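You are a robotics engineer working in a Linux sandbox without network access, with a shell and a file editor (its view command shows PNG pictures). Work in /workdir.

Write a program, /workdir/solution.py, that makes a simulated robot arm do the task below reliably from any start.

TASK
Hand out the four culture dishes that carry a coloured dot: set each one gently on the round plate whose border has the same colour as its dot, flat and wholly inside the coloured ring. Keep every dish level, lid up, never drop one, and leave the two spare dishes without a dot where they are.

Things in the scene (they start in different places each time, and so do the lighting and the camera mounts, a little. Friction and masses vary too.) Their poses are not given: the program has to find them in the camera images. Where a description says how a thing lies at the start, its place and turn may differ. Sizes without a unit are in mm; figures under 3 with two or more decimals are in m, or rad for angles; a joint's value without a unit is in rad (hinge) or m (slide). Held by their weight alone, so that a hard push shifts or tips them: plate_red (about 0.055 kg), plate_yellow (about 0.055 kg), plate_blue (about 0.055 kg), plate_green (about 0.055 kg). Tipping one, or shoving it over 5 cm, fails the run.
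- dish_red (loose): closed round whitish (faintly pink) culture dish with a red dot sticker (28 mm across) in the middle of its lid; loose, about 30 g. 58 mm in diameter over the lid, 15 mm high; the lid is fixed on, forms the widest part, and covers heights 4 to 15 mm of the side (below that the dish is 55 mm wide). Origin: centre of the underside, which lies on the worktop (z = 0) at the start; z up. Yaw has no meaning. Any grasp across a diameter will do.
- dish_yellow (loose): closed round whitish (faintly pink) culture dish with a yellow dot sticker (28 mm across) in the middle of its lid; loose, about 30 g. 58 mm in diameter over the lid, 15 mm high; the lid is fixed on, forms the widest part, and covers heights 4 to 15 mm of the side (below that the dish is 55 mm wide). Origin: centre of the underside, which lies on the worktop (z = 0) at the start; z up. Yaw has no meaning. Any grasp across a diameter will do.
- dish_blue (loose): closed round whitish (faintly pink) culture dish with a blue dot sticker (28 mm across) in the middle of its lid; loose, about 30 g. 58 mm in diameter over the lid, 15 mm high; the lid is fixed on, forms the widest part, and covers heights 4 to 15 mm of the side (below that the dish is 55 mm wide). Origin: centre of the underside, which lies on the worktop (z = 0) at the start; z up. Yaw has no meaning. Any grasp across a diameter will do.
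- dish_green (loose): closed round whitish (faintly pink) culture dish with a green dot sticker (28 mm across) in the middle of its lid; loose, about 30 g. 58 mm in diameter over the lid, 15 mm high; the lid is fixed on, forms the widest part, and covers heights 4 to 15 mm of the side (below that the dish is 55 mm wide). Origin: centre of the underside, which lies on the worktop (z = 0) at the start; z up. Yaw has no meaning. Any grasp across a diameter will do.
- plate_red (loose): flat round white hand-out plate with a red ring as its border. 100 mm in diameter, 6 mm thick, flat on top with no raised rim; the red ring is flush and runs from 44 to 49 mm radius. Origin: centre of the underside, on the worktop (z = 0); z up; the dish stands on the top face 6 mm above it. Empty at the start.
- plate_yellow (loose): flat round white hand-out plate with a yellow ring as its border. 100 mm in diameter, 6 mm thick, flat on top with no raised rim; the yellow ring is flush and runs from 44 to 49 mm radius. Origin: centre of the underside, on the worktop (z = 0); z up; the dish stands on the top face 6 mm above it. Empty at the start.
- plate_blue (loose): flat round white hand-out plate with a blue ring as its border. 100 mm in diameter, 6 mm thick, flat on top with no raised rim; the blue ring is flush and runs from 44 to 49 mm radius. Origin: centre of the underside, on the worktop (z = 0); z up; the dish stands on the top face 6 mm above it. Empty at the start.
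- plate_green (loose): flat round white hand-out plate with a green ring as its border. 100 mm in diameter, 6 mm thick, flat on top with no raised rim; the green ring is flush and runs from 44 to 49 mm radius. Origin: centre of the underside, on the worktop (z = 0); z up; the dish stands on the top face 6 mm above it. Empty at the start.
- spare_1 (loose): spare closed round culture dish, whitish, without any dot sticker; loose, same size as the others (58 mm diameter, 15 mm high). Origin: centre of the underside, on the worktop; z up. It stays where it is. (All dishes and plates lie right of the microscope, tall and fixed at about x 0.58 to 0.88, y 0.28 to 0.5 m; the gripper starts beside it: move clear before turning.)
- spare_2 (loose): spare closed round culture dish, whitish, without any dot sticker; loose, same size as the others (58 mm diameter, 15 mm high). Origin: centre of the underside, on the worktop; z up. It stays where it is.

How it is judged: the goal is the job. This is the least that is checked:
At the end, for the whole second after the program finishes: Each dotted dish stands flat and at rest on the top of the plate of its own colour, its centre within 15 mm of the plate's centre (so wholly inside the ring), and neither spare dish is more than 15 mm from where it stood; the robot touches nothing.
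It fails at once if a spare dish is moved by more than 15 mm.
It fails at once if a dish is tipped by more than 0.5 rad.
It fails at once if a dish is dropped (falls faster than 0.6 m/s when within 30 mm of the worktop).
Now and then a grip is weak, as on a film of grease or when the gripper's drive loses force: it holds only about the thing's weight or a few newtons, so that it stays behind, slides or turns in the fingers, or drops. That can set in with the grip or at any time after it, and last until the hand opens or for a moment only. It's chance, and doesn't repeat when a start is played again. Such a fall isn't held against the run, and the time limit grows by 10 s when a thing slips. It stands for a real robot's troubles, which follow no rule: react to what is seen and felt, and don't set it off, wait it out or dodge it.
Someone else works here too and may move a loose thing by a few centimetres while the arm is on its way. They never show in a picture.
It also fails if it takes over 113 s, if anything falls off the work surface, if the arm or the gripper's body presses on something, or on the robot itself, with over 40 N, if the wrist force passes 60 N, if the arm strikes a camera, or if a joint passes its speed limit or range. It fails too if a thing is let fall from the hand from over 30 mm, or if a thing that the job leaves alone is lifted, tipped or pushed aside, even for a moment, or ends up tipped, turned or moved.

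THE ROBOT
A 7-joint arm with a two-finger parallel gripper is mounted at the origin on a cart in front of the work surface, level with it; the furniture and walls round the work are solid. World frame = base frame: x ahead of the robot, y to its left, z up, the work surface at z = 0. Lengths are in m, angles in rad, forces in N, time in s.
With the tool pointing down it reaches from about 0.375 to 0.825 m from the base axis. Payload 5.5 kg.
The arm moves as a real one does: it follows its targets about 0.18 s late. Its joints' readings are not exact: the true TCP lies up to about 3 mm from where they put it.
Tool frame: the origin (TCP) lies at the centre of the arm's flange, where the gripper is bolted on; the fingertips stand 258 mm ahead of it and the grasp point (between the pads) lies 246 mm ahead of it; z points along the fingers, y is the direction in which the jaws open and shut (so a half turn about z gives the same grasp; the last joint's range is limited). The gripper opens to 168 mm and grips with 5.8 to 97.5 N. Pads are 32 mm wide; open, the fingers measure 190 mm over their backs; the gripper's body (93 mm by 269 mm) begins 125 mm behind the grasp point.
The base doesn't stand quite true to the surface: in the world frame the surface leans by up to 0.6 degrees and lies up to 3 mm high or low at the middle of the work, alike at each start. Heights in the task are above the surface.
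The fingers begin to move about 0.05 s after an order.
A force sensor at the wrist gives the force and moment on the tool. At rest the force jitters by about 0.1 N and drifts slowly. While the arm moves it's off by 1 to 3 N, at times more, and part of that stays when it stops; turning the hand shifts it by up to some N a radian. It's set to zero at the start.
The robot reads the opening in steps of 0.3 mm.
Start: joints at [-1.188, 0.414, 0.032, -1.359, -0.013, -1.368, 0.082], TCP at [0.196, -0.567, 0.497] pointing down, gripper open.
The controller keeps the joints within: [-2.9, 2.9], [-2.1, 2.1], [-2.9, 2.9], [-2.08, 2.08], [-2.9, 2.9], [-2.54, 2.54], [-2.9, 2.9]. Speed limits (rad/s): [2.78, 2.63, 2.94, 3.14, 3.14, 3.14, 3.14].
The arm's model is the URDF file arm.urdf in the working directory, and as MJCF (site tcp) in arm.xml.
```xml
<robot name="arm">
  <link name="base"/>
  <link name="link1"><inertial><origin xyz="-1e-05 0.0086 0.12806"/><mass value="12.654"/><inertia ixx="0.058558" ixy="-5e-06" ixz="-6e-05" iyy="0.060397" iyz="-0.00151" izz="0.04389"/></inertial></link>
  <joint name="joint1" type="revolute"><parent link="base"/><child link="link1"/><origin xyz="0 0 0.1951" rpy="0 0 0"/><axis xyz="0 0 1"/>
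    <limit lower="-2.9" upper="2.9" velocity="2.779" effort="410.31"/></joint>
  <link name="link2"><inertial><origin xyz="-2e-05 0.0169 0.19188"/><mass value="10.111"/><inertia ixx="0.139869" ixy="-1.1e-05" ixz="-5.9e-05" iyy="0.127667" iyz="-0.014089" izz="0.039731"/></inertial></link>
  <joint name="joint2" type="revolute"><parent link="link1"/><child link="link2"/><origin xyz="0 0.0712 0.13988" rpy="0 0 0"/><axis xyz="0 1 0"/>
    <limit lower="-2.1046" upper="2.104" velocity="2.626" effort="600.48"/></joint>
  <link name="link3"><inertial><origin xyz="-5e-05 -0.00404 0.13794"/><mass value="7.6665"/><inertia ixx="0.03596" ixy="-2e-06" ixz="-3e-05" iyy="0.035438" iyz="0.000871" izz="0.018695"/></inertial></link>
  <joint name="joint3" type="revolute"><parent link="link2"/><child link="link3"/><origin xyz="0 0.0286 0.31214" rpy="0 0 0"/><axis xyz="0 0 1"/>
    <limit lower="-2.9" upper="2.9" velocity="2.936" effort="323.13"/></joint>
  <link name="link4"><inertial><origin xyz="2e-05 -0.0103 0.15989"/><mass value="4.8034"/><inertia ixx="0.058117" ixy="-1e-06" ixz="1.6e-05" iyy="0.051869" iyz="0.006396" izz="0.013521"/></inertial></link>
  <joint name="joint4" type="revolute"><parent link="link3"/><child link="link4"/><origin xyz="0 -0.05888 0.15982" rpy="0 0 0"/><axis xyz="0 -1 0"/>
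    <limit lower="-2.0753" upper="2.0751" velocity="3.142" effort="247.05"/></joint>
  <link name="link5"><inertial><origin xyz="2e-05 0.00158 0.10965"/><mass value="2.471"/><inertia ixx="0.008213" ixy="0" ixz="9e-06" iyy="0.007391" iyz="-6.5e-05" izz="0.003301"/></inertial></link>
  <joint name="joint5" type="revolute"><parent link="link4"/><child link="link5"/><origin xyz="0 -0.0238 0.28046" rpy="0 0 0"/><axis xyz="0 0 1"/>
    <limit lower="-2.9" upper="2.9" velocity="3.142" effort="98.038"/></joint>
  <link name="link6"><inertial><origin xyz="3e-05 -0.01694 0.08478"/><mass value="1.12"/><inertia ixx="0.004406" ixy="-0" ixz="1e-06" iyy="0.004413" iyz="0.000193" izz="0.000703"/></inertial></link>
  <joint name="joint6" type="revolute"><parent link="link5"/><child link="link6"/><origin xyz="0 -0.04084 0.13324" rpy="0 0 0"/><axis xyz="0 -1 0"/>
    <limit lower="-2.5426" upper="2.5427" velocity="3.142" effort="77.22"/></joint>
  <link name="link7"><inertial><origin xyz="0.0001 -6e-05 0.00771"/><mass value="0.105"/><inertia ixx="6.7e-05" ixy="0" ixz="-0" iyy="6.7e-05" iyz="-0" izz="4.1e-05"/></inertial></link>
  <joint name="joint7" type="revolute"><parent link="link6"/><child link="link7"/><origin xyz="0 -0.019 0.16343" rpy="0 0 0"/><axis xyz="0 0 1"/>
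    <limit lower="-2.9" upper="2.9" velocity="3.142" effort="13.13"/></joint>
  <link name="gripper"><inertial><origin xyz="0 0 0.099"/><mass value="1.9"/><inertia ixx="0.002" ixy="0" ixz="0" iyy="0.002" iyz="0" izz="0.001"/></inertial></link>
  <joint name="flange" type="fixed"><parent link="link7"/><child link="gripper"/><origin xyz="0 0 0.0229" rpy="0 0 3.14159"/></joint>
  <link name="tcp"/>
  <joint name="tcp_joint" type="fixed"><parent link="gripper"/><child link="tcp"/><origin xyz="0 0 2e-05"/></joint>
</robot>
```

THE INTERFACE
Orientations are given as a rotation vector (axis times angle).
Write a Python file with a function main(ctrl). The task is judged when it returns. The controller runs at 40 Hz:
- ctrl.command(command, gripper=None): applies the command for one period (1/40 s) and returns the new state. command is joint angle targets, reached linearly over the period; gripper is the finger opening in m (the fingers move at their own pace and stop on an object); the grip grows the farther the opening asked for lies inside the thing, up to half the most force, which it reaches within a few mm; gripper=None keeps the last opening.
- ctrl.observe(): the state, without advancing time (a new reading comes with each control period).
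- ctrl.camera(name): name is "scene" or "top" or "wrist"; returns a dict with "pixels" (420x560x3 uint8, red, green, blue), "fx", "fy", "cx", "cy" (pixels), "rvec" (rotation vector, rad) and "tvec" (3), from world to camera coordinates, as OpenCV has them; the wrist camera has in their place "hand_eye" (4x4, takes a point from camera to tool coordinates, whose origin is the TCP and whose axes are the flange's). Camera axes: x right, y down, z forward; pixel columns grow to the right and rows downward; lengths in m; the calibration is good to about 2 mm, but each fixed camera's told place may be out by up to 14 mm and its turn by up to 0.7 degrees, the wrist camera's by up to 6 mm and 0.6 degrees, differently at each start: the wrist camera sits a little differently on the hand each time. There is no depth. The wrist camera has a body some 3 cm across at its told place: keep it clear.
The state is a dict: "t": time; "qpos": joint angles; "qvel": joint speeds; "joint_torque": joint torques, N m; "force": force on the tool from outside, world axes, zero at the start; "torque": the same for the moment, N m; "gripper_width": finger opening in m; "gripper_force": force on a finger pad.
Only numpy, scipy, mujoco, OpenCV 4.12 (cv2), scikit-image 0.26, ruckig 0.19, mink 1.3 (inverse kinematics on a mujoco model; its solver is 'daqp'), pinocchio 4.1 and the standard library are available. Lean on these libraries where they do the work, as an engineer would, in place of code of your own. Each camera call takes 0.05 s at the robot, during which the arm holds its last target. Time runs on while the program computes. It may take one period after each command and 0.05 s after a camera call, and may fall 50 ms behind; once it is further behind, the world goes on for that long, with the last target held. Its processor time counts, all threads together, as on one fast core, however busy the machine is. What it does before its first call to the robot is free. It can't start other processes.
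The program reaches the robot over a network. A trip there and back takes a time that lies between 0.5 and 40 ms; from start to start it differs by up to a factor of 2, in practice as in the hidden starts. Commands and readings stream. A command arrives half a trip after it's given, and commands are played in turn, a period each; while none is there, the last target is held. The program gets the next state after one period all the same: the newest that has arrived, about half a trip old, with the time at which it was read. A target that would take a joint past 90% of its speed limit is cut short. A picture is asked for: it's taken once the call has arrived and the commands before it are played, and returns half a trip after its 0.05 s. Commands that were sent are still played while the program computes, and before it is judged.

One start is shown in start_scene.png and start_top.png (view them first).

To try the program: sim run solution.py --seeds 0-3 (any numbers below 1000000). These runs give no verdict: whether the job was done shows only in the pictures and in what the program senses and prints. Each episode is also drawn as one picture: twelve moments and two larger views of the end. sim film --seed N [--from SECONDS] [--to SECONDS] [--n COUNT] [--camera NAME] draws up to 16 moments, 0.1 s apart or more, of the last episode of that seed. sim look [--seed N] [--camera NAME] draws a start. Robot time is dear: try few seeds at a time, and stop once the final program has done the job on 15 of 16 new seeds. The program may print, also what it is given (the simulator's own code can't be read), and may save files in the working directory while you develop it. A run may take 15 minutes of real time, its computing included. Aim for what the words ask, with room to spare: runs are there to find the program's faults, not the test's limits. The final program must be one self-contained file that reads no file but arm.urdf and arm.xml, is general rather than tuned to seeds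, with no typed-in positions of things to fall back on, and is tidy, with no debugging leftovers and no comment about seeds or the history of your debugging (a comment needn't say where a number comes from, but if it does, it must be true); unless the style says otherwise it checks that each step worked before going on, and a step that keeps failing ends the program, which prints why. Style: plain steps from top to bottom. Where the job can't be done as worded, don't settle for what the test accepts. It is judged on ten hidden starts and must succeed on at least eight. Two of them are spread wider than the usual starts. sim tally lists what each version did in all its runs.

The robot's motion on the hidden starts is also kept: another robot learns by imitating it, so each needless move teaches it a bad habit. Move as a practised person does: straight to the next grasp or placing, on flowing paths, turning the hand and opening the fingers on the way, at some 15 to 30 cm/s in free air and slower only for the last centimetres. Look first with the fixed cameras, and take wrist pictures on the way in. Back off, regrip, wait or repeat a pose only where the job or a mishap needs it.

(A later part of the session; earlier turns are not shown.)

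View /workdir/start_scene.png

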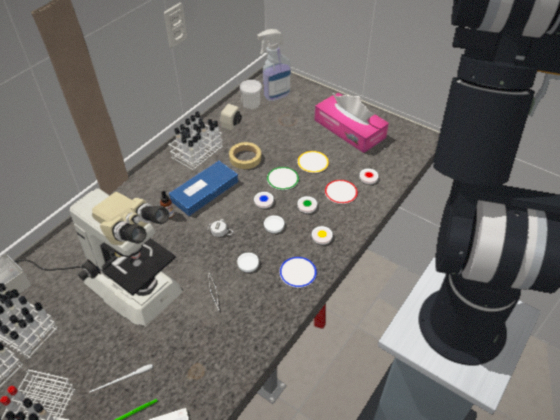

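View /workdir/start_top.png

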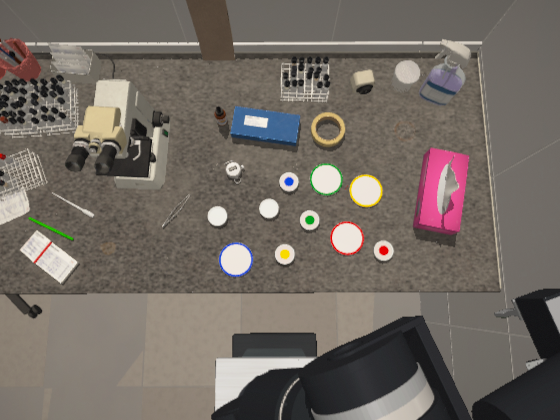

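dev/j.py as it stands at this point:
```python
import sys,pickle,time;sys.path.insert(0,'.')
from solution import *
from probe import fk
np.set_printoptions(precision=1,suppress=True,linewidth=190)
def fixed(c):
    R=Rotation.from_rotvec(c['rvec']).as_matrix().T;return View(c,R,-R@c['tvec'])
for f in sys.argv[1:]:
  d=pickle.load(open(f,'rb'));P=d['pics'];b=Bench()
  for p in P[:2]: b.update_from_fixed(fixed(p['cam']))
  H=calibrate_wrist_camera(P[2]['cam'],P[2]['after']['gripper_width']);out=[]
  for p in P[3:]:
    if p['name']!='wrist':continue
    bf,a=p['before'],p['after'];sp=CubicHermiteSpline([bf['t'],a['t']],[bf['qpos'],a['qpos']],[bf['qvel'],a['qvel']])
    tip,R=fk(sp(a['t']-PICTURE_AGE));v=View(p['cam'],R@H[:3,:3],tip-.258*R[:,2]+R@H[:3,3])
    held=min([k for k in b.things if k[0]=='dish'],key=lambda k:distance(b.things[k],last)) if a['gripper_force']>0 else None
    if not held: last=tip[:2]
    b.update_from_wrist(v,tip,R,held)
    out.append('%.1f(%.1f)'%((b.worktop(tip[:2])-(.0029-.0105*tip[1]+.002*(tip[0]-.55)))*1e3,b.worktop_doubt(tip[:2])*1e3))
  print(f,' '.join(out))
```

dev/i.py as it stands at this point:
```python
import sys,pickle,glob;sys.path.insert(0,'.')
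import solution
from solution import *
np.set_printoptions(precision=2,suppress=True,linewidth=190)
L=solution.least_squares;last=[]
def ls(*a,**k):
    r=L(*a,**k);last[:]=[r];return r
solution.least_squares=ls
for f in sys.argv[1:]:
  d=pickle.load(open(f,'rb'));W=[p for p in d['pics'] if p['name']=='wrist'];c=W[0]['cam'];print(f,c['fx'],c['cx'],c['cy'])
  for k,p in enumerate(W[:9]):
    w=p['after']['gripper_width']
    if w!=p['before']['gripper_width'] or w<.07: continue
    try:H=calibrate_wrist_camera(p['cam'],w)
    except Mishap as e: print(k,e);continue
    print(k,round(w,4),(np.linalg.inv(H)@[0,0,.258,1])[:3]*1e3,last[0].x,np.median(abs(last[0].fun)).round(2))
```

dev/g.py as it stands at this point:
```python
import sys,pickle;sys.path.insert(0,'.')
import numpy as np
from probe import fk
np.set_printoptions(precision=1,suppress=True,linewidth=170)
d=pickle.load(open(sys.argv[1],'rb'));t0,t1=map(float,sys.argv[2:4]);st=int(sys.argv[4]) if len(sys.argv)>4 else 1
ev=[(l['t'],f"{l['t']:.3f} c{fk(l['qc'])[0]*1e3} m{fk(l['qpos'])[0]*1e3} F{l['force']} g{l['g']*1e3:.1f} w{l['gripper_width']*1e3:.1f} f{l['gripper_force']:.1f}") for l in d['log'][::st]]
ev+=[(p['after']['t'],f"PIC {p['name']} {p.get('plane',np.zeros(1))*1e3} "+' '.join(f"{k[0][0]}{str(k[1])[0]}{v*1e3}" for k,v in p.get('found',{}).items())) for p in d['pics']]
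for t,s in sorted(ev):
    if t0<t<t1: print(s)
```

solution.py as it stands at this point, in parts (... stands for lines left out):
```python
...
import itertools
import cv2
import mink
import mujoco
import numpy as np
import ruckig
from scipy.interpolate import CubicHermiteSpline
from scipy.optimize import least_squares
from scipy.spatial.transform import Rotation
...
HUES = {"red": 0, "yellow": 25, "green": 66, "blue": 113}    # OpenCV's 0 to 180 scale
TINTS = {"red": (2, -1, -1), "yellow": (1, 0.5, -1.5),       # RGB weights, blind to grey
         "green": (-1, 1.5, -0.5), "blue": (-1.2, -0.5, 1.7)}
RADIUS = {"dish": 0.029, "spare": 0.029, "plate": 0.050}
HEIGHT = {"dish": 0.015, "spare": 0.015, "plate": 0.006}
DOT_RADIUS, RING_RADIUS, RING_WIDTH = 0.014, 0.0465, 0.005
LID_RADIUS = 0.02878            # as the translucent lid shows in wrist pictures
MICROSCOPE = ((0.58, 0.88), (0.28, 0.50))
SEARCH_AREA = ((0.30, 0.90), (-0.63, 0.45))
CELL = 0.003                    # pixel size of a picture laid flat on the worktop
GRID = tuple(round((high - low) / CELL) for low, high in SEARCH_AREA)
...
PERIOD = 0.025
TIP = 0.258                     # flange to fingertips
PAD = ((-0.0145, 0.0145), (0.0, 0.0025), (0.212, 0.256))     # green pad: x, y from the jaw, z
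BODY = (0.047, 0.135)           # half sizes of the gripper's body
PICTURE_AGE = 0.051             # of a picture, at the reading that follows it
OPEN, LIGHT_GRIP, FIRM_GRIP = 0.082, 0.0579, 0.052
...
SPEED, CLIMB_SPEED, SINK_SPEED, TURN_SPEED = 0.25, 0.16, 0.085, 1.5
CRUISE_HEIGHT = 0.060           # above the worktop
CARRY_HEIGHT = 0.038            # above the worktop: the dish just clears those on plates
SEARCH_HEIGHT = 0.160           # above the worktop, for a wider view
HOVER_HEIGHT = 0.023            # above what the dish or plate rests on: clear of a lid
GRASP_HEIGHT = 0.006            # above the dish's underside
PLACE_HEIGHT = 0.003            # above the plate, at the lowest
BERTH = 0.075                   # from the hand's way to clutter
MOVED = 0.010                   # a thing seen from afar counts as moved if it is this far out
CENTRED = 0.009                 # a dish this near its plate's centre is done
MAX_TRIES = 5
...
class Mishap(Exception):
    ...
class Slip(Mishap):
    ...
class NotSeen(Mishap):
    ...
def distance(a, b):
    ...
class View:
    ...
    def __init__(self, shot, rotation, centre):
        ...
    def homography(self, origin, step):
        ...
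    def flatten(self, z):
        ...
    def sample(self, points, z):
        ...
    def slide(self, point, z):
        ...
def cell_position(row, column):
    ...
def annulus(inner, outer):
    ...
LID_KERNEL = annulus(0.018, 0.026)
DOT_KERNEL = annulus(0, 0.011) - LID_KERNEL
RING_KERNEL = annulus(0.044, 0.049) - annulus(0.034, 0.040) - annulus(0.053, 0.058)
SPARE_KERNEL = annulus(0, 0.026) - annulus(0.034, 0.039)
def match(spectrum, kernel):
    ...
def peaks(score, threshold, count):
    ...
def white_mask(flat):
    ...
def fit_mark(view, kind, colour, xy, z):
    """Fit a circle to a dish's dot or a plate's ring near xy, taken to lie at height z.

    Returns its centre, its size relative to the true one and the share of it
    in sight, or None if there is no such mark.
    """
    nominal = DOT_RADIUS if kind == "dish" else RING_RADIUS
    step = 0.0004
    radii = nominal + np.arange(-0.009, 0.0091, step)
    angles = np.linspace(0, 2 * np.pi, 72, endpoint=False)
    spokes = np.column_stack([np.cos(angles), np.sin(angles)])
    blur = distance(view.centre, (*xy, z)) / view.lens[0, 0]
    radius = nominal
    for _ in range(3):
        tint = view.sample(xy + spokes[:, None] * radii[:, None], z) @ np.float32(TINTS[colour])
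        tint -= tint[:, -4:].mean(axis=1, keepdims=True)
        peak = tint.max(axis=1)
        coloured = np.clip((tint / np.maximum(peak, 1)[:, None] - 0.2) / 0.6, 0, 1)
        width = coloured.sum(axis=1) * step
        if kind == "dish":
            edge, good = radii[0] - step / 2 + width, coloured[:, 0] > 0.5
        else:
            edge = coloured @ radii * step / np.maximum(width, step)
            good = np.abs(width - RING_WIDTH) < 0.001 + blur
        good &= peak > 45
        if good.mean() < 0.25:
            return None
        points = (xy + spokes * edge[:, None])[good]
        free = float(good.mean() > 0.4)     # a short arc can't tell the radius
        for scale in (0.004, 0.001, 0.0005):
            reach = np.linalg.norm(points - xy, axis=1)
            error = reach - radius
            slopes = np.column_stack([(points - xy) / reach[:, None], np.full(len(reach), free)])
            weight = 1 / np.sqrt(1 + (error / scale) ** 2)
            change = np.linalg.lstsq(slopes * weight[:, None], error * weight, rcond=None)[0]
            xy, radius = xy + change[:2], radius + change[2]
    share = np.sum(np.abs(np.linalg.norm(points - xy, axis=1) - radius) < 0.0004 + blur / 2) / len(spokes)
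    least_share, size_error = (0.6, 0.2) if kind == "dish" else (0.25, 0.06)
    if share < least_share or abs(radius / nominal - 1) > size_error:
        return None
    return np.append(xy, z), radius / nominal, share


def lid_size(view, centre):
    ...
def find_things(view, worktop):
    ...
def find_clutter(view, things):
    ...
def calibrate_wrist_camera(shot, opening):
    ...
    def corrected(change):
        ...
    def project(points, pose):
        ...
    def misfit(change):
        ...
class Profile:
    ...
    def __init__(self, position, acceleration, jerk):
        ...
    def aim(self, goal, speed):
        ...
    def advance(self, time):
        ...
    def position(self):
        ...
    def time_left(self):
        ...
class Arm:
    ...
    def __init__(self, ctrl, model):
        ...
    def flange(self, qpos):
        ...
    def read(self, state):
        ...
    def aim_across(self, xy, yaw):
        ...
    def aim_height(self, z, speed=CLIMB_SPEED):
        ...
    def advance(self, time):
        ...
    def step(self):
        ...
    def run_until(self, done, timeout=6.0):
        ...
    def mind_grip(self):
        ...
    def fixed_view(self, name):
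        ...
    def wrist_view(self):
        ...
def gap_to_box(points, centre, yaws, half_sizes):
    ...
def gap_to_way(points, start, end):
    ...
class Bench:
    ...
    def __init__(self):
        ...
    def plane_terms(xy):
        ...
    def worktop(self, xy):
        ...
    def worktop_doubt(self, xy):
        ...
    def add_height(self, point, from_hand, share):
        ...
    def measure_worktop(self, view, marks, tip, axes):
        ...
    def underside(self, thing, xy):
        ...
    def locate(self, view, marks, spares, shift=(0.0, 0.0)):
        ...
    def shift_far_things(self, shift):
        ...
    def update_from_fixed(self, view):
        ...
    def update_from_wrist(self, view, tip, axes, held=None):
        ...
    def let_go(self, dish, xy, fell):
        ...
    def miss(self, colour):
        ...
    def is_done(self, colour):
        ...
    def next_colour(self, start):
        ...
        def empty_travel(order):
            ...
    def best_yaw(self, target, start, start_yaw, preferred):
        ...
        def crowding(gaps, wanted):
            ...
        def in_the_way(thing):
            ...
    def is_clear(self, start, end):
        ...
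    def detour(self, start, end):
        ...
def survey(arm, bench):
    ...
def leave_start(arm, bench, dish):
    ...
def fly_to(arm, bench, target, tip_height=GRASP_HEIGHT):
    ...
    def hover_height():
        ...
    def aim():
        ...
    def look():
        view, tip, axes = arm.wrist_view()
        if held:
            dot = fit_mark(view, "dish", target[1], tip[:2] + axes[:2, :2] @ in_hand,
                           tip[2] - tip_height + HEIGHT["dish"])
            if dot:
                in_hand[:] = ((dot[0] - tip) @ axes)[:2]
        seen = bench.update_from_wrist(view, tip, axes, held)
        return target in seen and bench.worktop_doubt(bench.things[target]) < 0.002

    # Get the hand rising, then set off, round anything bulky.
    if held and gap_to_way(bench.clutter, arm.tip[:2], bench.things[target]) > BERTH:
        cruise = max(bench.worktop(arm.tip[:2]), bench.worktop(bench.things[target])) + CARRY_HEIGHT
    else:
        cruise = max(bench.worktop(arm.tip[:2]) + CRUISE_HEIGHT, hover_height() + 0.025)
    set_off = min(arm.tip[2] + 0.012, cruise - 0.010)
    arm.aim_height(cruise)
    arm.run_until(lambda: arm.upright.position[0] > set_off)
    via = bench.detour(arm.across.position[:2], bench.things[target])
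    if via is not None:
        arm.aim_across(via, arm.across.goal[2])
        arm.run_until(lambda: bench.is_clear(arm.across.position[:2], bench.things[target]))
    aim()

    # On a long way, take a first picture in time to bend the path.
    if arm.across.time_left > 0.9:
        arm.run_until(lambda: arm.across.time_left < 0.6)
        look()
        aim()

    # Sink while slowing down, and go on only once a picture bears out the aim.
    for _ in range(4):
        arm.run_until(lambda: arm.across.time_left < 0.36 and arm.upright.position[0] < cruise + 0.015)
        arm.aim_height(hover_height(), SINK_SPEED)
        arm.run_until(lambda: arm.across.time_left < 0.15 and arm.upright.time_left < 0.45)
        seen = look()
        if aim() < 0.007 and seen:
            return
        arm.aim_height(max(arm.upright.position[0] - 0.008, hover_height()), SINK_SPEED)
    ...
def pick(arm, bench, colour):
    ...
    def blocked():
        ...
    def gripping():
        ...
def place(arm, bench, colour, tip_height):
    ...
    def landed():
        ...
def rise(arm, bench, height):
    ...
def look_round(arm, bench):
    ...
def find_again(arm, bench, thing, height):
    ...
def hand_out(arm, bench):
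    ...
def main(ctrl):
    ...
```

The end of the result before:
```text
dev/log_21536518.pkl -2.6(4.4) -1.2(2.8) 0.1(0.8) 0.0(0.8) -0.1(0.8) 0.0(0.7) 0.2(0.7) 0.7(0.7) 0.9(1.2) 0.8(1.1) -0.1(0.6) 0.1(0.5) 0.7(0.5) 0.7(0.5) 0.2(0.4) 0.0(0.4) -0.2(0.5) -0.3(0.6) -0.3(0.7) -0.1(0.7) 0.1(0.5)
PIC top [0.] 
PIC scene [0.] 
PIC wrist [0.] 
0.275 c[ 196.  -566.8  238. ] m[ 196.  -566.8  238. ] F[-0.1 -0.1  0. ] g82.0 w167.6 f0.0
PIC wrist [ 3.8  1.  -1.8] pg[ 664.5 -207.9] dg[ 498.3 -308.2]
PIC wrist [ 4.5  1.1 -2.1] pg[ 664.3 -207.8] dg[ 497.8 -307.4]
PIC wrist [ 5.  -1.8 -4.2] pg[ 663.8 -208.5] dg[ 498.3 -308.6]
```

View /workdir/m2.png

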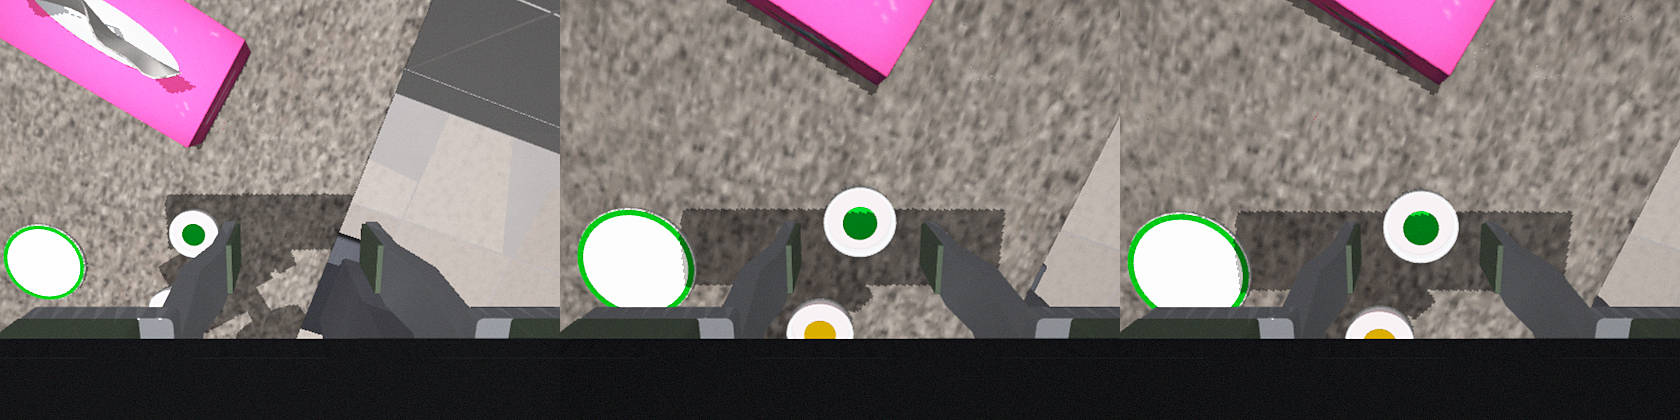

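```bash
cd /workdir; python - <<'E'
s=open('solution.py').read()
def rep(a,b):
    global s
    assert s.count(a)==1,a
    s=s.replace(a,b)
def between(a,b,new):
    global s
    i=s.index(a);j=s.index(b,i);s=s[:i]+new+s[j:]
between("        tint = view.sample(xy","        width = coloured",'''        colours = view.sample(xy + spokes[:, None] * radii[:, None], z).astype(np.float32)
        tint = colours @ np.float32(TINTS[colour])
        # A dot is dark in its weakest channel, whether or not a shadow crosses it.
        signal = -colours.min(axis=2) if kind == "dish" else tint
        signal = signal - signal[:, -4:].mean(axis=1, keepdims=True)
        coloured = np.clip((signal / np.maximum(signal.max(axis=1, keepdims=True), 1) - 0.2) / 0.6, 0, 1)
''')
rep("good &= peak > 45","good &= tint.max(axis=1) - tint[:, -4:].mean(axis=1) > 45")
rep("arm.across.time_left < 0.36 and","arm.across.time_left < lead and")
rep("""    for _ in range(4):
        arm.run_until(lambda: arm.across""","""    lead = min(0.36, (cruise - hover_height()) / SINK_SPEED + 0.05)
    for _ in range(4):
        arm.run_until(lambda: arm.across""")
open('solution.py','w').write(s)
E
python dev/j.py dev/log_*.pkl dev/old/log_21[45]*.pkl | cut -c1-150
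cat > dev/n.py <<'E'
import sys,pickle,glob;sys.path.insert(0,'.')
from solution import *
for f in sorted(glob.glob('dev/log_*')+glob.glob('dev/old/log_*')):
    d=pickle.load(open(f,'rb'));o=[]
    for p in d['pics'][:2]:
        c=p['cam'];R=Rotation.from_rotvec(c['rvec']).as_matrix().T;m,sp=find_things(View(c,R,-R@c['tvec']),0)
        o.append((len(m),len(sp),round(min(v[2] for v in m.values()),2),[round(g(v[1] for k,v in m.items() if k[0]==kk),2) for kk in('dish','plate') for g in(min,max)]))
    print(f[-12:],str(o).replace('np.float64',''))
E
python dev/n.py; cat solution.py | sed -n '/the steps/,$p'
```

```text
dev/log_21536518.pkl -2.6(4.4) 1.2(0.8) 0.8(0.6) 0.6(0.6) 0.1(0.8) 0.1(0.7) 0.4(0.6) 0.9(0.7) 0.7(1.1) 0.7(1.0) -0.1(0.6) 0.2(0.5) 0.8(0.5) 0.8(0.4) 0
dev/log_21539568.pkl 0.5(0.8) 1.5(2.0) 0.2(1.0) 0.1(0.8) 0.2(0.7) 0.2(0.7) 0.2(0.8) 0.0(0.5) -0.0(0.5) -0.4(0.6) -0.3(0.6) 0.0(0.6) -0.0(0.6) -0.1(0.5
dev/log_21541621.pkl -0.9(1.9) -0.3(0.8) -0.1(0.5) 0.0(0.8) -0.0(0.9) -0.1(0.7) -0.2(0.6) -0.3(0.6) -0.4(0.5) -0.5(0.5) -0.6(0.5) -1.0(0.4) -0.8(0.5) 
dev/old/log_21455278.pkl -1.4(3.0) 1.1(0.9) 0.7(1.0) 0.8(1.2) -0.4(0.6) -0.5(0.5) -0.2(0.6) -0.2(0.7) -0.1(0.8) -0.3(0.5) -0.0(0.6) 0.4(0.6) -0.0(0.4)
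dev/old/log_21467991.pkl 
dev/old/log_21472091.pkl -4.8(5.1) -0.9(0.9) -0.4(1.0) -0.1(1.0) -0.3(0.6) 0.2(0.7) 0.0(0.7) -0.8(0.5) -0.8(0.6) -0.7(0.8) -0.6(0.5) -0.6(0.5) -0.7(0.
dev/old/log_21472337.pkl -0.6(1.4) 0.3(0.9) -0.1(0.4) -0.0(0.4) 0.1(0.6) 0.1(0.5) 0.2(0.5) 0.2(0.6) -0.1(0.6) -0.0(0.7) 0.2(0.5) 0.2(0.4) 0.3(0.5) 0.2
dev/old/log_21474405.pkl -0.3(3.1) -0.2(0.9) -0.2(0.8) -0.2(0.8) -0.5(0.6) -0.4(0.7) 0.7(0.7) 0.0(1.2) 0.2(1.3) -0.3(0.6) -0.2(0.5) -0.2(0.4) -0.1(0.4
dev/old/log_21494199.pkl 0.5(1.6) 0.8(0.8) 1.6(1.4) 0.3(1.1) -0.4(0.6) -0.2(0.5) 0.4(0.6) 0.6(0.6) 0.3(0.7) 0.3(0.6) -0.1(0.5) 0.1(0.6) 1.1(0.6) 0.9(0
dev/old/log_21494391.pkl -7.1(6.5) 0.3(0.8) 0.7(1.0) 0.2(1.0) -0.3(0.6) -0.1(0.8) 0.1(0.7) 0.1(0.6) 0.1(0.6) -0.2(0.5) -0.3(0.4) -0.1(0.4) -0.2(0.4) -
dev/old/log_21494681.pkl -4.2(5.2) 2.1(0.8) 1.7(0.9) 0.4(1.1) -0.5(0.7) -0.9(0.7) 0.1(0.7) 0.8(1.0) 1.0(1.2) 0.5(0.9) 0.3(0.7) 0.1(0.5) 0.2(0.5) 0.6(0
dev/old/log_21494767.pkl -0.9(3.6) 0.2(0.8) -0.1(1.0) -0.5(1.0) -0.3(0.6) -0.2(0.5) 0.0(0.5) 0.1(0.5) 0.2(0.7) -0.1(0.5) -0.2(0.5) 0.0(0.5) -0.1(0.5) 
dev/old/log_21501996.pkl -7.6(6.7) 1.3(0.8) 0.8(1.0) 0.1(1.1) -0.2(0.6) -0.2(0.6) 0.9(0.6) -0.3(0.8) -0.7(0.9) -0.6(0.6) 0.5(0.4) 1.0(0.4) 1.1(0.4) 1.
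dev/old/log_21502289.pkl -0.2(0.9) 0.0(0.5) 0.1(0.6) 0.3(0.9) -0.5(0.6) -0.5(0.6) -0.1(0.7) -0.5(0.7) -0.7(1.0) -0.9(0.6) -0.8(0.5) -0.5(0.5) -0.5(0.4
dev/old/log_21524765.pkl -0.1(2.8) 4.2(0.8) 3.2(1.1) 1.8(1.2) 0.2(0.7) 1.0(0.6) 1.2(0.6) 1.1(0.7) 1.3(0.6) 1.5(0.6) 2.3(0.7) 1.2(0.6) 1.3(0.5) 2.1(0.5
dev/old/log_21524977.pkl 0.5(0.8) 0.2(0.8) 0.1(0.6) 1.1(1.9) 1.0(1.6) -0.1(0.7) -0.1(0.6) -0.4(0.7) -0.3(0.6) 0.0(0.6) -0.1(0.6) -0.1(0.5) -0.0(0.6) -
21536518.pkl [(8, 2, (1.0), [(0.92), (0.96), (1.0), (1.01)]), (8, 2, (0.99), [(0.87), (0.96), (1.02), (1.03)])]
21539568.pkl [(8, 2, (1.0), [(0.93), (0.97), (1.01), (1.01)]), (8, 2, (0.99), [(0.87), (0.91), (1.02), (1.03)])]
21541621.pkl [(8, 2, (1.0), [(0.95), (0.97), (1.02), (1.02)]), (8, 2, (0.99), [(0.86), (0.93), (1.03), (1.04)])]
21455278.pkl [(8, 2, (1.0), [(0.93), (0.97), (1.01), (1.01)]), (8, 2, (0.97), [(0.86), (0.91), (1.01), (1.02)])]
21467991.pkl [(8, 2, (1.0), [(0.93), (0.96), (0.99), (1.0)]), (8, 2, (0.99), [(0.88), (0.93), (1.02), (1.04)])]
21472091.pkl [(8, 2, (1.0), [(0.93), (0.98), (1.0), (1.0)]), (8, 2, (0.99), [(0.82), (0.92), (1.0), (1.01)])]
21472337.pkl [(8, 2, (1.0), [(0.93), (0.98), (1.01), (1.02)]), (8, 2, (1.0), [(0.86), (0.9), (1.01), (1.03)])]
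21474405.pkl [(8, 2, (1.0), [(0.94), (0.99), (1.02), (1.02)]), (8, 2, (0.97), [(0.83), (0.89), (1.0), (1.01)])]
21494199.pkl [(8, 2, (1.0), [(0.93), (0.96), (0.99), (1.0)]), (8, 2, (0.99), [(0.88), (0.93), (1.02), (1.04)])]
21494391.pkl [(8, 2, (1.0), [(0.94), (0.97), (1.0), (1.01)]), (8, 2, (1.0), [(0.87), (0.9), (1.03), (1.04)])]
21494681.pkl [(8, 2, (1.0), [(0.93), (0.95), (0.99), (1.01)]), (8, 2, (1.0), [(0.87), (0.92), (1.02), (1.05)])]
21494767.pkl [(8, 2, (1.0), [(0.93), (0.98), (1.01), (1.01)]), (8, 2, (1.0), [(0.87), (0.88), (1.01), (1.03)])]
21501996.pkl [(8, 2, (1.0), [(0.94), (0.98), (1.0), (1.02)]), (8, 2, (1.0), [(0.88), (0.93), (1.02), (1.05)])]
21502289.pkl [(8, 2, (1.0), [(0.93), (0.96), (1.01), (1.01)]), (8, 2, (1.0), [(0.84), (0.91), (1.02), (1.03)])]
21524765.pkl [(8, 2, (1.0), [(0.92), (0.97), (1.0), (1.01)]), (8, 2, (0.89), [(0.86), (0.94), (1.01), (1.02)])]
21524977.pkl [(8, 2, (1.0), [(0.93), (0.97), (1.01), (1.01)]), (8, 2, (0.99), [(0.87), (0.91), (1.02), (1.03)])]
# ---------------------------------------------------------------- the steps

def survey(arm, bench):
    """Find everything with the fixed cameras and calibrate the wrist camera."""
    top = arm.fixed_view("top")
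    bench.update_from_fixed(top)
    if bench.things:
        bench.clutter, bench.bulky = find_clutter(top, bench.things)
    bench.shift_far_things(-bench.update_from_fixed(arm.fixed_view("scene")) / 2)
    missing = [f"{colour} {kind}" for kind in ("dish", "plate") for colour in HUES
               if (kind, colour) not in bench.things]
    if missing:
        raise Mishap("the fixed cameras do not show the " + ", ".join(missing))
    arm.hand_eye = calibrate_wrist_camera(arm.ctrl.camera("wrist"), arm.state["gripper_width"])


def leave_start(arm, bench, dish):
    """Head for the first dish: get clear before turning, and past bulky things before sinking."""
    start, goal = arm.tip[:2], bench.things[dish]
    arm.opening = OPEN
    arm.aim_across(goal, arm.across.goal[2])
    arm.run_until(lambda: distance(arm.across.position[:2], start) > 0.15)
    yaw = arm.across.goal[2]
    arm.aim_across(goal, bench.best_yaw(dish, arm.across.position[:2], yaw, yaw))
    arm.run_until(lambda: bench.is_clear(arm.across.position[:2], goal))


def fly_to(arm, bench, target, tip_height=GRASP_HEIGHT):
    """Arc over to just above a dish or plate, correcting the aim with wrist pictures.

    tip_height is that of the fingertips above the underside of the dish.
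    """
    held = ("dish", target[1]) if arm.holding else None
    in_hand = np.zeros(2)       # the held dish's centre, along the tool's x and y

    def hover_height():
        return bench.underside(target, bench.things[target]) + HOVER_HEIGHT

    def aim():
        """Aim at the target as now known; returns how far that moves the fingers' goal."""
        old, now = arm.across.goal, arm.across.position
        yaw = bench.best_yaw(target, now[:2], now[2], old[2])
        cos, sin = np.cos(yaw), np.sin(yaw)
        arm.aim_across(bench.things[target] - np.array([[cos, sin], [sin, -cos]]) @ in_hand, yaw)
        return np.linalg.norm((arm.across.goal - old) * (1, 1, OPEN / 2))

    def look():
        view, tip, axes = arm.wrist_view()
        if held:
            dot = fit_mark(view, "dish", target[1], tip[:2] + axes[:2, :2] @ in_hand,
                           tip[2] - tip_height + HEIGHT["dish"])
            if dot:
                in_hand[:] = ((dot[0] - tip) @ axes)[:2]
        seen = bench.update_from_wrist(view, tip, axes, held)
        return target in seen and bench.worktop_doubt(bench.things[target]) < 0.002

    # Get the hand rising, then set off, round anything bulky.
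    if held and gap_to_way(bench.clutter, arm.tip[:2], bench.things[target]) > BERTH:
        cruise = max(bench.worktop(arm.tip[:2]), bench.worktop(bench.things[target])) + CARRY_HEIGHT
    else:
        cruise = max(bench.worktop(arm.tip[:2]) + CRUISE_HEIGHT, hover_height() + 0.025)
    set_off = min(arm.tip[2] + 0.012, cruise - 0.010)
    arm.aim_height(cruise)
    arm.run_until(lambda: arm.upright.position[0] > set_off)
    via = bench.detour(arm.across.position[:2], bench.things[target])
    if via is not None:
        arm.aim_across(via, arm.across.goal[2])
        arm.run_until(lambda: bench.is_clear(arm.across.position[:2], bench.things[target]))
    aim()

    # On a long way, take a first picture in time to bend the path.
    if arm.across.time_left > 0.9:
        arm.run_until(lambda: arm.across.time_left < 0.6)
        look()
        aim()

    # Sink while slowing down, and go on only once a picture bears out the aim.
    lead = min(0.36, (cruise - hover_height()) / SINK_SPEED + 0.05)
    for _ in range(4):
        arm.run_until(lambda: arm.across.time_left < lead and arm.upright.position[0] < cruise + 0.015)
        arm.aim_height(hover_height(), SINK_SPEED)
        arm.run_until(lambda: arm.across.time_left < 0.15 and arm.upright.time_left < 0.45)
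        seen = look()
        if aim() < 0.007 and seen:
            return
        arm.aim_height(max(arm.upright.position[0] - 0.008, hover_height()), SINK_SPEED)
    raise NotSeen(f"the wrist camera does not show the {target[0]} where it should be")


def pick(arm, bench, colour):
    """Grasp a dish; returns the height of the fingertips above its underside."""
    dish = ("dish", colour)
    arm.opening = OPEN
    fly_to(arm, bench, dish)
    z = bench.underside(dish, bench.things[dish]) + GRASP_HEIGHT
    if not arm.run_until(lambda: arm.state["gripper_width"] > OPEN - 0.004, 1.0):
        raise Mishap("the fingers do not open")

    arm.aim_height(z, SINK_SPEED)
    unloaded = arm.state["force"][2]

    def blocked():
        return arm.state["force"][2] - unloaded > 7.0

    def gripping():
        return arm.state["gripper_force"] > 5.0 and arm.state["gripper_width"] < LIGHT_GRIP + 0.0015

    arrived = arm.run_until(lambda: blocked() or arm.tip[2] < z + 0.004, 2.0)
    if arrived and not blocked():
        arm.opening = LIGHT_GRIP
        arm.run_until(lambda: blocked() or gripping(), 0.6)
    if blocked() or not arrived:
        raise Mishap("the fingers met something on the way down")
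    if arm.state["gripper_width"] > LIGHT_GRIP + 0.003:
        raise Mishap("the fingers did not close on it")
    arm.holding, arm.last_felt = True, arm.tip[:2]
    arm.run_until(gripping, 0.3)
    return arm.tip[2] - (z - GRASP_HEIGHT)


def place(arm, bench, colour, tip_height):
    """Carry the held dish to its plate, set it down, let go and check where it stands."""
    plate = ("plate", colour)
    try:
        fly_to(arm, bench, plate, tip_height)
    except NotSeen:
        find_again(arm, bench, plate, SEARCH_HEIGHT)
        fly_to(arm, bench, plate, tip_height)

    # Sink until the plate takes the dish's weight; the fingertips stay clear of it.
    plate_top = bench.worktop(bench.things[plate]) + HEIGHT["plate"]
    arm.aim_height(plate_top + PLACE_HEIGHT, SINK_SPEED)
    arm.run_until(lambda: arm.tip[2] < plate_top + 0.018, 2.0)
    unloaded = arm.state["force"][2]

    def landed():
        height, load = arm.tip[2] - plate_top, arm.state["force"][2] - unloaded
        return height < PLACE_HEIGHT + 0.0005 or (height < 0.010 and load > 2.5)

    if not arm.run_until(landed, 1.5):
        raise Mishap("the hand did not get down to the plate")
    arm.aim_height(arm.tip[2])

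    arm.holding, arm.opening = False, OPEN
    bench.let_go(("dish", colour), arm.tip[:2], fell=False)
    if not arm.run_until(lambda: arm.state["gripper_width"] > 2 * RADIUS["dish"] + 0.002, 1.0):
        raise Mishap("the fingers do not open")
    bench.update_from_wrist(*arm.wrist_view())
    if not bench.is_done(colour):
        raise Mishap("it is not seen in the middle of its plate")


def rise(arm, bench, height):
    """Stop any travel and lift the hand to a height above the worktop."""
    now, velocity = arm.across.position, np.array(arm.across.request.current_velocity)
    arm.aim_across(now[:2] + 0.25 * velocity[:2], now[2] + 0.25 * velocity[2])
    z = bench.worktop(arm.tip[:2]) + height
    arm.aim_height(z)
    arm.run_until(lambda: arm.across.time_left == 0 and arm.tip[2] > z - 0.01)


def look_round(arm, bench):
    """Look for moved things with the fixed cameras."""
    for name in ("top", "scene"):
        bench.update_from_fixed(arm.fixed_view(name))


def find_again(arm, bench, thing, height):
    """After a mishap, look for a dish or plate from a height, and if need be with the fixed cameras."""
    rise(arm, bench, height)
    held = ("dish", thing[1]) if arm.holding else None
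    if thing not in bench.update_from_wrist(*arm.wrist_view(), held):
        look_round(arm, bench)


def hand_out(arm, bench):
    """Pick and place until every dish is seen on its plate."""
    tries = dict.fromkeys(HUES, 0)
    colour = bench.next_colour(arm.tip[:2])
    if colour:
        leave_start(arm, bench, ("dish", colour))
    while colour:
        dish = ("dish", colour)
        tries[colour] += 1
        if tries[colour] > MAX_TRIES:
            raise Mishap(f"the {colour} dish is not on its plate after {MAX_TRIES} tries")
        try:
            tip_height = pick(arm, bench, colour)
            place(arm, bench, colour, tip_height)
            print(f"{arm.state['t']:.1f} s: {colour} dish set down, "
                  f"{1000 * bench.miss(colour):.1f} mm from its plate's centre")
        except Mishap as mishap:
            print(f"{arm.state['t']:.1f} s: {colour} dish: {mishap}")
            if arm.holding:
                raise Mishap(f"the {colour} dish can't be set down") from mishap
            if isinstance(mishap, Slip):
                bench.let_go(dish, arm.last_felt, fell=True)
            arm.opening = OPEN
            if isinstance(mishap, NotSeen):
                find_again(arm, bench, dish, SEARCH_HEIGHT)
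                if dish in bench.guessed:
                    raise Mishap(f"no camera shows the {colour} dot; the dish may lie lid down") from mishap
            else:
                find_again(arm, bench, dish, CRUISE_HEIGHT)
        colour = bench.next_colour(arm.tip[:2])
        if not colour:
            rise(arm, bench, CRUISE_HEIGHT)
            look_round(arm, bench)
            colour = bench.next_colour(arm.tip[:2])


def main(ctrl):
    arm = Arm(ctrl, mujoco.MjModel.from_xml_path("arm.xml"))
    bench = Bench()
    try:
        survey(arm, bench)
        hand_out(arm, bench)
    except Mishap as mishap:
        print(f"Stopped: {mishap}")
        return
    print("Done: " + ", ".join(f"{colour} {1000 * bench.miss(colour):.1f} mm" for colour in HUES)
          + " from the plate's centre")
```

```bash
cd /workdir; python dev/h.py dev/old/log_21524765.pkl;python dev/i.py dev/old/log_21524765.pkl; python dev/g.py dev/old/log_21524765.pkl 2 7.6 4 | cut -c1-120; python - <<'E'
import pickle,cv2,numpy as np
d=pickle.load(open('dev/old/log_21524765.pkl','rb'))
cv2.imwrite('m2.png',cv2.resize(np.hstack([p['cam']['pixels'][100:330,130:470,::-1] for p in d['pics'][2:5]]),None,fx=2,fy=2,interpolation=0))
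E
```

View /workdir/m2.png

```text
dev/old/log_21524765.pkl
1 green h63 vz1 tan 0.41 [12.2  28.69] dz [-41.8   -3.09 -14.64]
2 blue h62 vz-38 tan 0.27 [12.81 29.24] dz [-26.38   2.35  -6.41]
5 blue h13 vz-5 tan 0.40 [14.04 29.34] dz [0.65 2.74 2.06]
6 blue h65 vz14 tan 0.29 [12.4  30.34] dz [-37.33  12.69  -1.82]
7 yellow h65 vz-35 tan 0.35 [13.44 29.01] dz [-12.17   0.11  -3.78]
9 yellow h61 vz-13 tan 0.34 [13.45 29.06] dz [-11.68   0.54  -3.33]
12 yellow h11 vz-1 tan 0.39 [14.18 29.46] dz [3.09 3.74 3.53]
13 yellow h61 vz27 tan 0.39 [13.42 30.38] dz [-12.36  13.04   5.26]
14 red h64 vz-31 tan 0.31 [12.92 29.25] dz [-24.17   2.48  -5.69]
17 red h64 vz-32 tan 0.26 [13.26 29.08] dz [-16.     0.79  -4.47]
17 blue h64 vz-32 tan 0.56 [13.07 29.6 ] dz [-20.37   5.87  -2.17]
20 red h14 vz-2 tan 0.40 [14.16 29.39] dz [2.68 3.09 2.95]
21 red h63 vz88 tan 0.38 [13.88 29.18] dz [-2.48  1.78  0.41]
22 green h67 vz-28 tan 0.26 [13.43 28.76] dz [-12.19  -2.4   -5.51]
24 green h62 vz58 tan 0.32 [13.46 28.73] dz [-11.42  -2.62  -5.43]
25 green h67 vz-0 tan 0.22 [13.66 29.16] dz [-7.19  1.59 -1.21]
26 green h66 vz-8 tan 0.29 [13.87 29.31] dz [-2.59  3.07  1.25]
28 green h15 vz-1 tan 0.39 [14.1  29.38] dz [1.74 3.04 2.62]
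age 58.31658546340297 [0.47 0.71 0.97] {0.075, 0.083} ring dz [0.42 1.36 1.08 1.14]
dev/old/log_21524765.pkl 359.94286471291656 284.1060554817998 206.08294876409713
0 0.1676 [ 14.39  29.71 254.22] [ 0.91 -0.59 -0.45  0.52 -0.81 -0.59  0.35] 0.23
1 0.0819 [ 14.36  29.68 253.77] [ 0.76 -0.34 -0.4   0.77 -1.27 -0.42  0.45] 0.27
2 0.0819 [ 14.29  29.92 254.04] [ 0.98 -0.52 -0.39  0.46 -0.91 -0.64  0.18] 0.23
6 0.0819 [ 14.37  30.13 253.86] [ 0.75 -0.53 -0.43  1.   -0.97 -0.99  0.16] 0.26
7 0.0819 [ 14.29  29.9  253.89] [ 1.04 -0.49 -0.33  0.3  -0.97 -0.72  0.14] 0.26
8 the finger pads in the wrist picture do not match their shape
2.050 c[ 462.5 -268.   105.6] m[ 429.5 -306.9  142.9] F[-0.1 -0.1 -0.1] g82.0 w81.9 f0.0
2.150 c[ 479.1 -249.4   89.6] m[ 446.3 -288.1  127. ] F[ 0.8 -0.2 -0.5] g82.0 w81.9 f0.0
2.250 c[ 495.6 -230.8   74.3] m[ 463.  -269.5  111.1] F[-0.3 -0.4  0.5] g82.0 w81.9 f0.0
2.350 c[ 512.2 -212.1   63.9] m[ 479.6 -250.9   95.2] F[ 1.3 -0.6 -0.4] g82.0 w81.9 f0.0
2.450 c[ 528.8 -193.5   60.2] m[ 493.6 -231.3   79.5] F[ 0.3 -0.6 -0.3] g82.0 w81.9 f0.0
2.550 c[ 545.4 -174.9   60. ] m[ 507.8 -211.9   68.3] F[-0.1 -0.3 -0.3] g82.0 w81.9 f0.0
2.650 c[ 561.9 -156.3   60. ] m[ 525.  -193.7   63.7] F[ 0.4 -0.1 -0.6] g82.0 w81.9 f0.0
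2.750 c[ 578.5 -137.7   60. ] m[ 544.8 -175.9   62.9] F[ 0.8 -0.3 -0. ] g82.0 w81.9 f0.0
2.850 c[ 595.1 -119.    60. ] m[ 561.8 -157.4   63. ] F[ 0.4 -0.4  0.8] g82.0 w81.9 f0.0
2.950 c[617.8 -93.4  60. ] m[ 578.5 -138.7   63.2] F[ 0.2 -0.5  0.7] g82.0 w81.9 f0.0
PIC wrist [ 4.1 -2.1 -3.4] pg[ 471.7 -298.2] dg[ 553.6 -199.8] db[683.7 -30.7] s0[ 645. -195.]
3.133 c[641.2 -68.2  60. ] m[ 609.8 -104.    63.2] F[1.2 0.4 0.4] g82.0 w81.9 f0.0
3.233 c[658.9 -51.9  60. ] m[623.8 -87.1  63.1] F[-0.4 -1.8 -0.2] g82.0 w81.9 f0.0
3.333 c[673.3 -40.   59. ] m[641.8 -68.5  63.8] F[ 1.2  0.2 -0.2] g82.0 w81.9 f0.0
3.433 c[681.4 -33.   53.1] m[659.3 -51.4  63.4] F[2.1 0.8 0.9] g82.0 w81.9 f0.0
PIC wrist [7.5 3.1 2.4] dg[ 555.5 -198.8] db[685.1 -31.9] s1[579. -51.] s0[ 645. -195.]
3.617 c[683.7 -30.8  37.5] m[680.5 -31.2  55.5] F[2.4 0.7 1.1] g82.0 w81.9 f0.0
3.717 c[684.6 -31.5  29. ] m[681.  -28.5  47. ] F[0.9 1.3 0.1] g82.0 w81.9 f0.0
3.817 c[685.1 -31.9  20.6] m[681.4 -30.1  38.7] F[ 0.5  0.2 -0.5] g82.0 w81.9 f0.0
3.917 c[685.1 -31.9  14.8] m[684.4 -31.2  30.9] F[0.8 0.3 0. ] g82.0 w81.9 f0.0
4.017 c[685.1 -31.9  13.9] m[686.3 -31.2  23. ] F[ 1.2  0.3 -0. ] g82.0 w81.9 f0.0
4.117 c[685.1 -31.9  13.9] m[685.2 -31.2  16.8] F[-0.2 -0.2 -0.7] g82.0 w81.9 f0.0
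4.217 c[685.1 -31.9  13.9] m[684.9 -31.2  14.6] F[ 0.2 -0.1 -0.3] g57.9 w81.1 f0.0
4.317 c[685.1 -31.9  13.9] m[685.4 -31.2  14.5] F[ 0.5 -0.2  0. ] g57.9 w65.4 f0.0
4.417 c[685.1 -31.9  13.9] m[685.6 -31.2  14.5] F[ 0.5 -0.1  0.2] g57.9 w58.8 f0.0
4.517 c[685.1 -31.9  13.9] m[685.6 -31.3  14.4] F[0.9 0.1 2.7] g57.9 w58.0 f2.4
4.617 c[685.1 -31.9  13.9] m[685.6 -31.3  14.4] F[0.8 0.2 3.2] g57.9 w58.0 f3.1
4.717 c[685.1 -31.9  13.9] m[685.6 -31.3  14.4] F[1.  0.3 3.9] g57.9 w58.0 f3.2
4.817 c[685.1 -31.9  13.9] m[685.6 -31.3  14.4] F[1.2 0.3 4.4] g57.9 w58.0 f3.2
4.917 c[685.1 -31.9  13.9] m[685.5 -31.3  14.4] F[1.1 1.  4.5] g57.9 w58.0 f3.2
5.017 c[685.1 -31.9  13.9] m[685.4 -31.5  14.3] F[1.  0.9 5.1] g57.9 w58.0 f3.2
5.117 c[685.1 -31.9  14.4] m[685.4 -31.5  14.3] F[1.1 1.1 5.3] g57.9 w58.0 f3.2
5.217 c[685.1 -31.9  19.1] m[685.4 -31.5  14.3] F[1.1 1.1 5.1] g57.9 w58.0 f3.2
5.317 c[685.1 -31.9  30.6] m[685.4 -31.5  14.3] F[1.  1.1 5.2] g57.9 w58.0 f3.2
5.417 c[683.8 -31.5  46.1] m[682.5 -31.8  15.6] F[-0.   0.  -2.2] g57.9 w58.0 f3.0
5.517 c[677.6 -29.8  59.6] m[680.5 -32.3  25.6] F[ 0.4  0.4 -2. ] g57.9 w58.0 f3.0
5.617 c[664.5 -26.1  66.6] m[681.6 -32.6  42.5] F[1.3 0.4 0.1] g57.9 w58.0 f3.0
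5.717 c[644.7 -20.5  67.9] m[679.8 -32.8  58.9] F[ 2.2 -1.6  2. ] g57.9 w58.0 f3.0
5.817 c[621.2 -13.9  67.9] m[664.5 -30.   66.9] F[ 0.6 -1.8  0.7] g57.9 w58.0 f3.0
5.917 c[597.1  -7.2  67.9] m[644.3 -24.5  69.1] F[ 1.6  0.2 -0.2] g57.9 w58.0 f3.0
6.017 c[573.   -0.4  67.9] m[621.4 -17.8  69.7] F[ 0.4 -0.5 -0.8] g57.9 w58.0 f3.0
6.117 c[549.    6.3  67.9] m[597.8 -10.9  70.2] F[ 0.6 -0.1  0.5] g57.9 w58.0 f3.0
6.217 c[514.9  15.9  67.9] m[573.9  -4.2  70.5] F[0.6 0.2 0.1] g57.9 w58.0 f3.0
PIC wrist [ 6.9 12.  -3. ] pr[ 428.9 -173.2] dg[ 550.4 -199.1] pb[449.2  32.5] s0[ 639. -192.] s1[582. -51.]
6.400 c[482.2  24.5  67.9] m[528.4   9.   70.6] F[-1.3  0.1 -0.4] g57.9 w58.0 f3.0
6.500 c[464.8  27.5  67.8] m[507.6  15.1  70.7] F[ 0.   0.5 -0.8] g57.9 w58.0 f3.0
6.600 c[454.2  29.7  64.6] m[484.5  20.   70.5] F[-1.   1.  -0.3] g57.9 w58.0 f3.0
PIC wrist [ 6.8 14.1 -5.4] pr[ 429.2 -173.4] dr[522.5 199. ] py[443.2 305.4] pb[448.1  32.6] s1[582. -51.]
6.783 c[449.8  32.2  49.7] m[459.2  25.2  68. ] F[-0.4  0.3  0.6] g57.9 w58.0 f3.0
6.883 c[449.3  32.2  41.2] m[453.8  27.3  61.9] F[-0.7  0.1  0.6] g57.9 w58.0 f3.0
6.983 c[448.6  32.2  32.7] m[452.9  29.   53.7] F[ 1.1 -0.2  0.6] g57.9 w58.0 f3.0
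7.083 c[448.6  32.2  24.2] m[450.8  30.5  43. ] F[ 0.3  0.2 -0.1] g57.9 w58.0 f3.0
7.183 c[448.7  32.2  16.4] m[448.9  31.4  32.9] F[-0.9 -0.9 -0.1] g57.9 w58.0 f3.0
7.283 c[448.7  32.2  13.2] m[448.8  33.9  24.1] F[ 0.6  0.8 -0.1] g57.9 w58.0 f3.0
7.383 c[448.7  32.2  13.1] m[448.7  34.   17.2] F[0.4 2.7 8.8] g82.0 w58.0 f5.3
7.483 c[448.7  32.2  14.8] m[448.4  32.9  13.7] F[0.6 0.1 0.1] g82.0 w61.7 f0.0
PIC wrist [ 6.4 18.3 -8.6] pr[ 429.9 -173.6] dr[523.1 200. ] pb[448.6  32.7] db[446.5  33.3]
```

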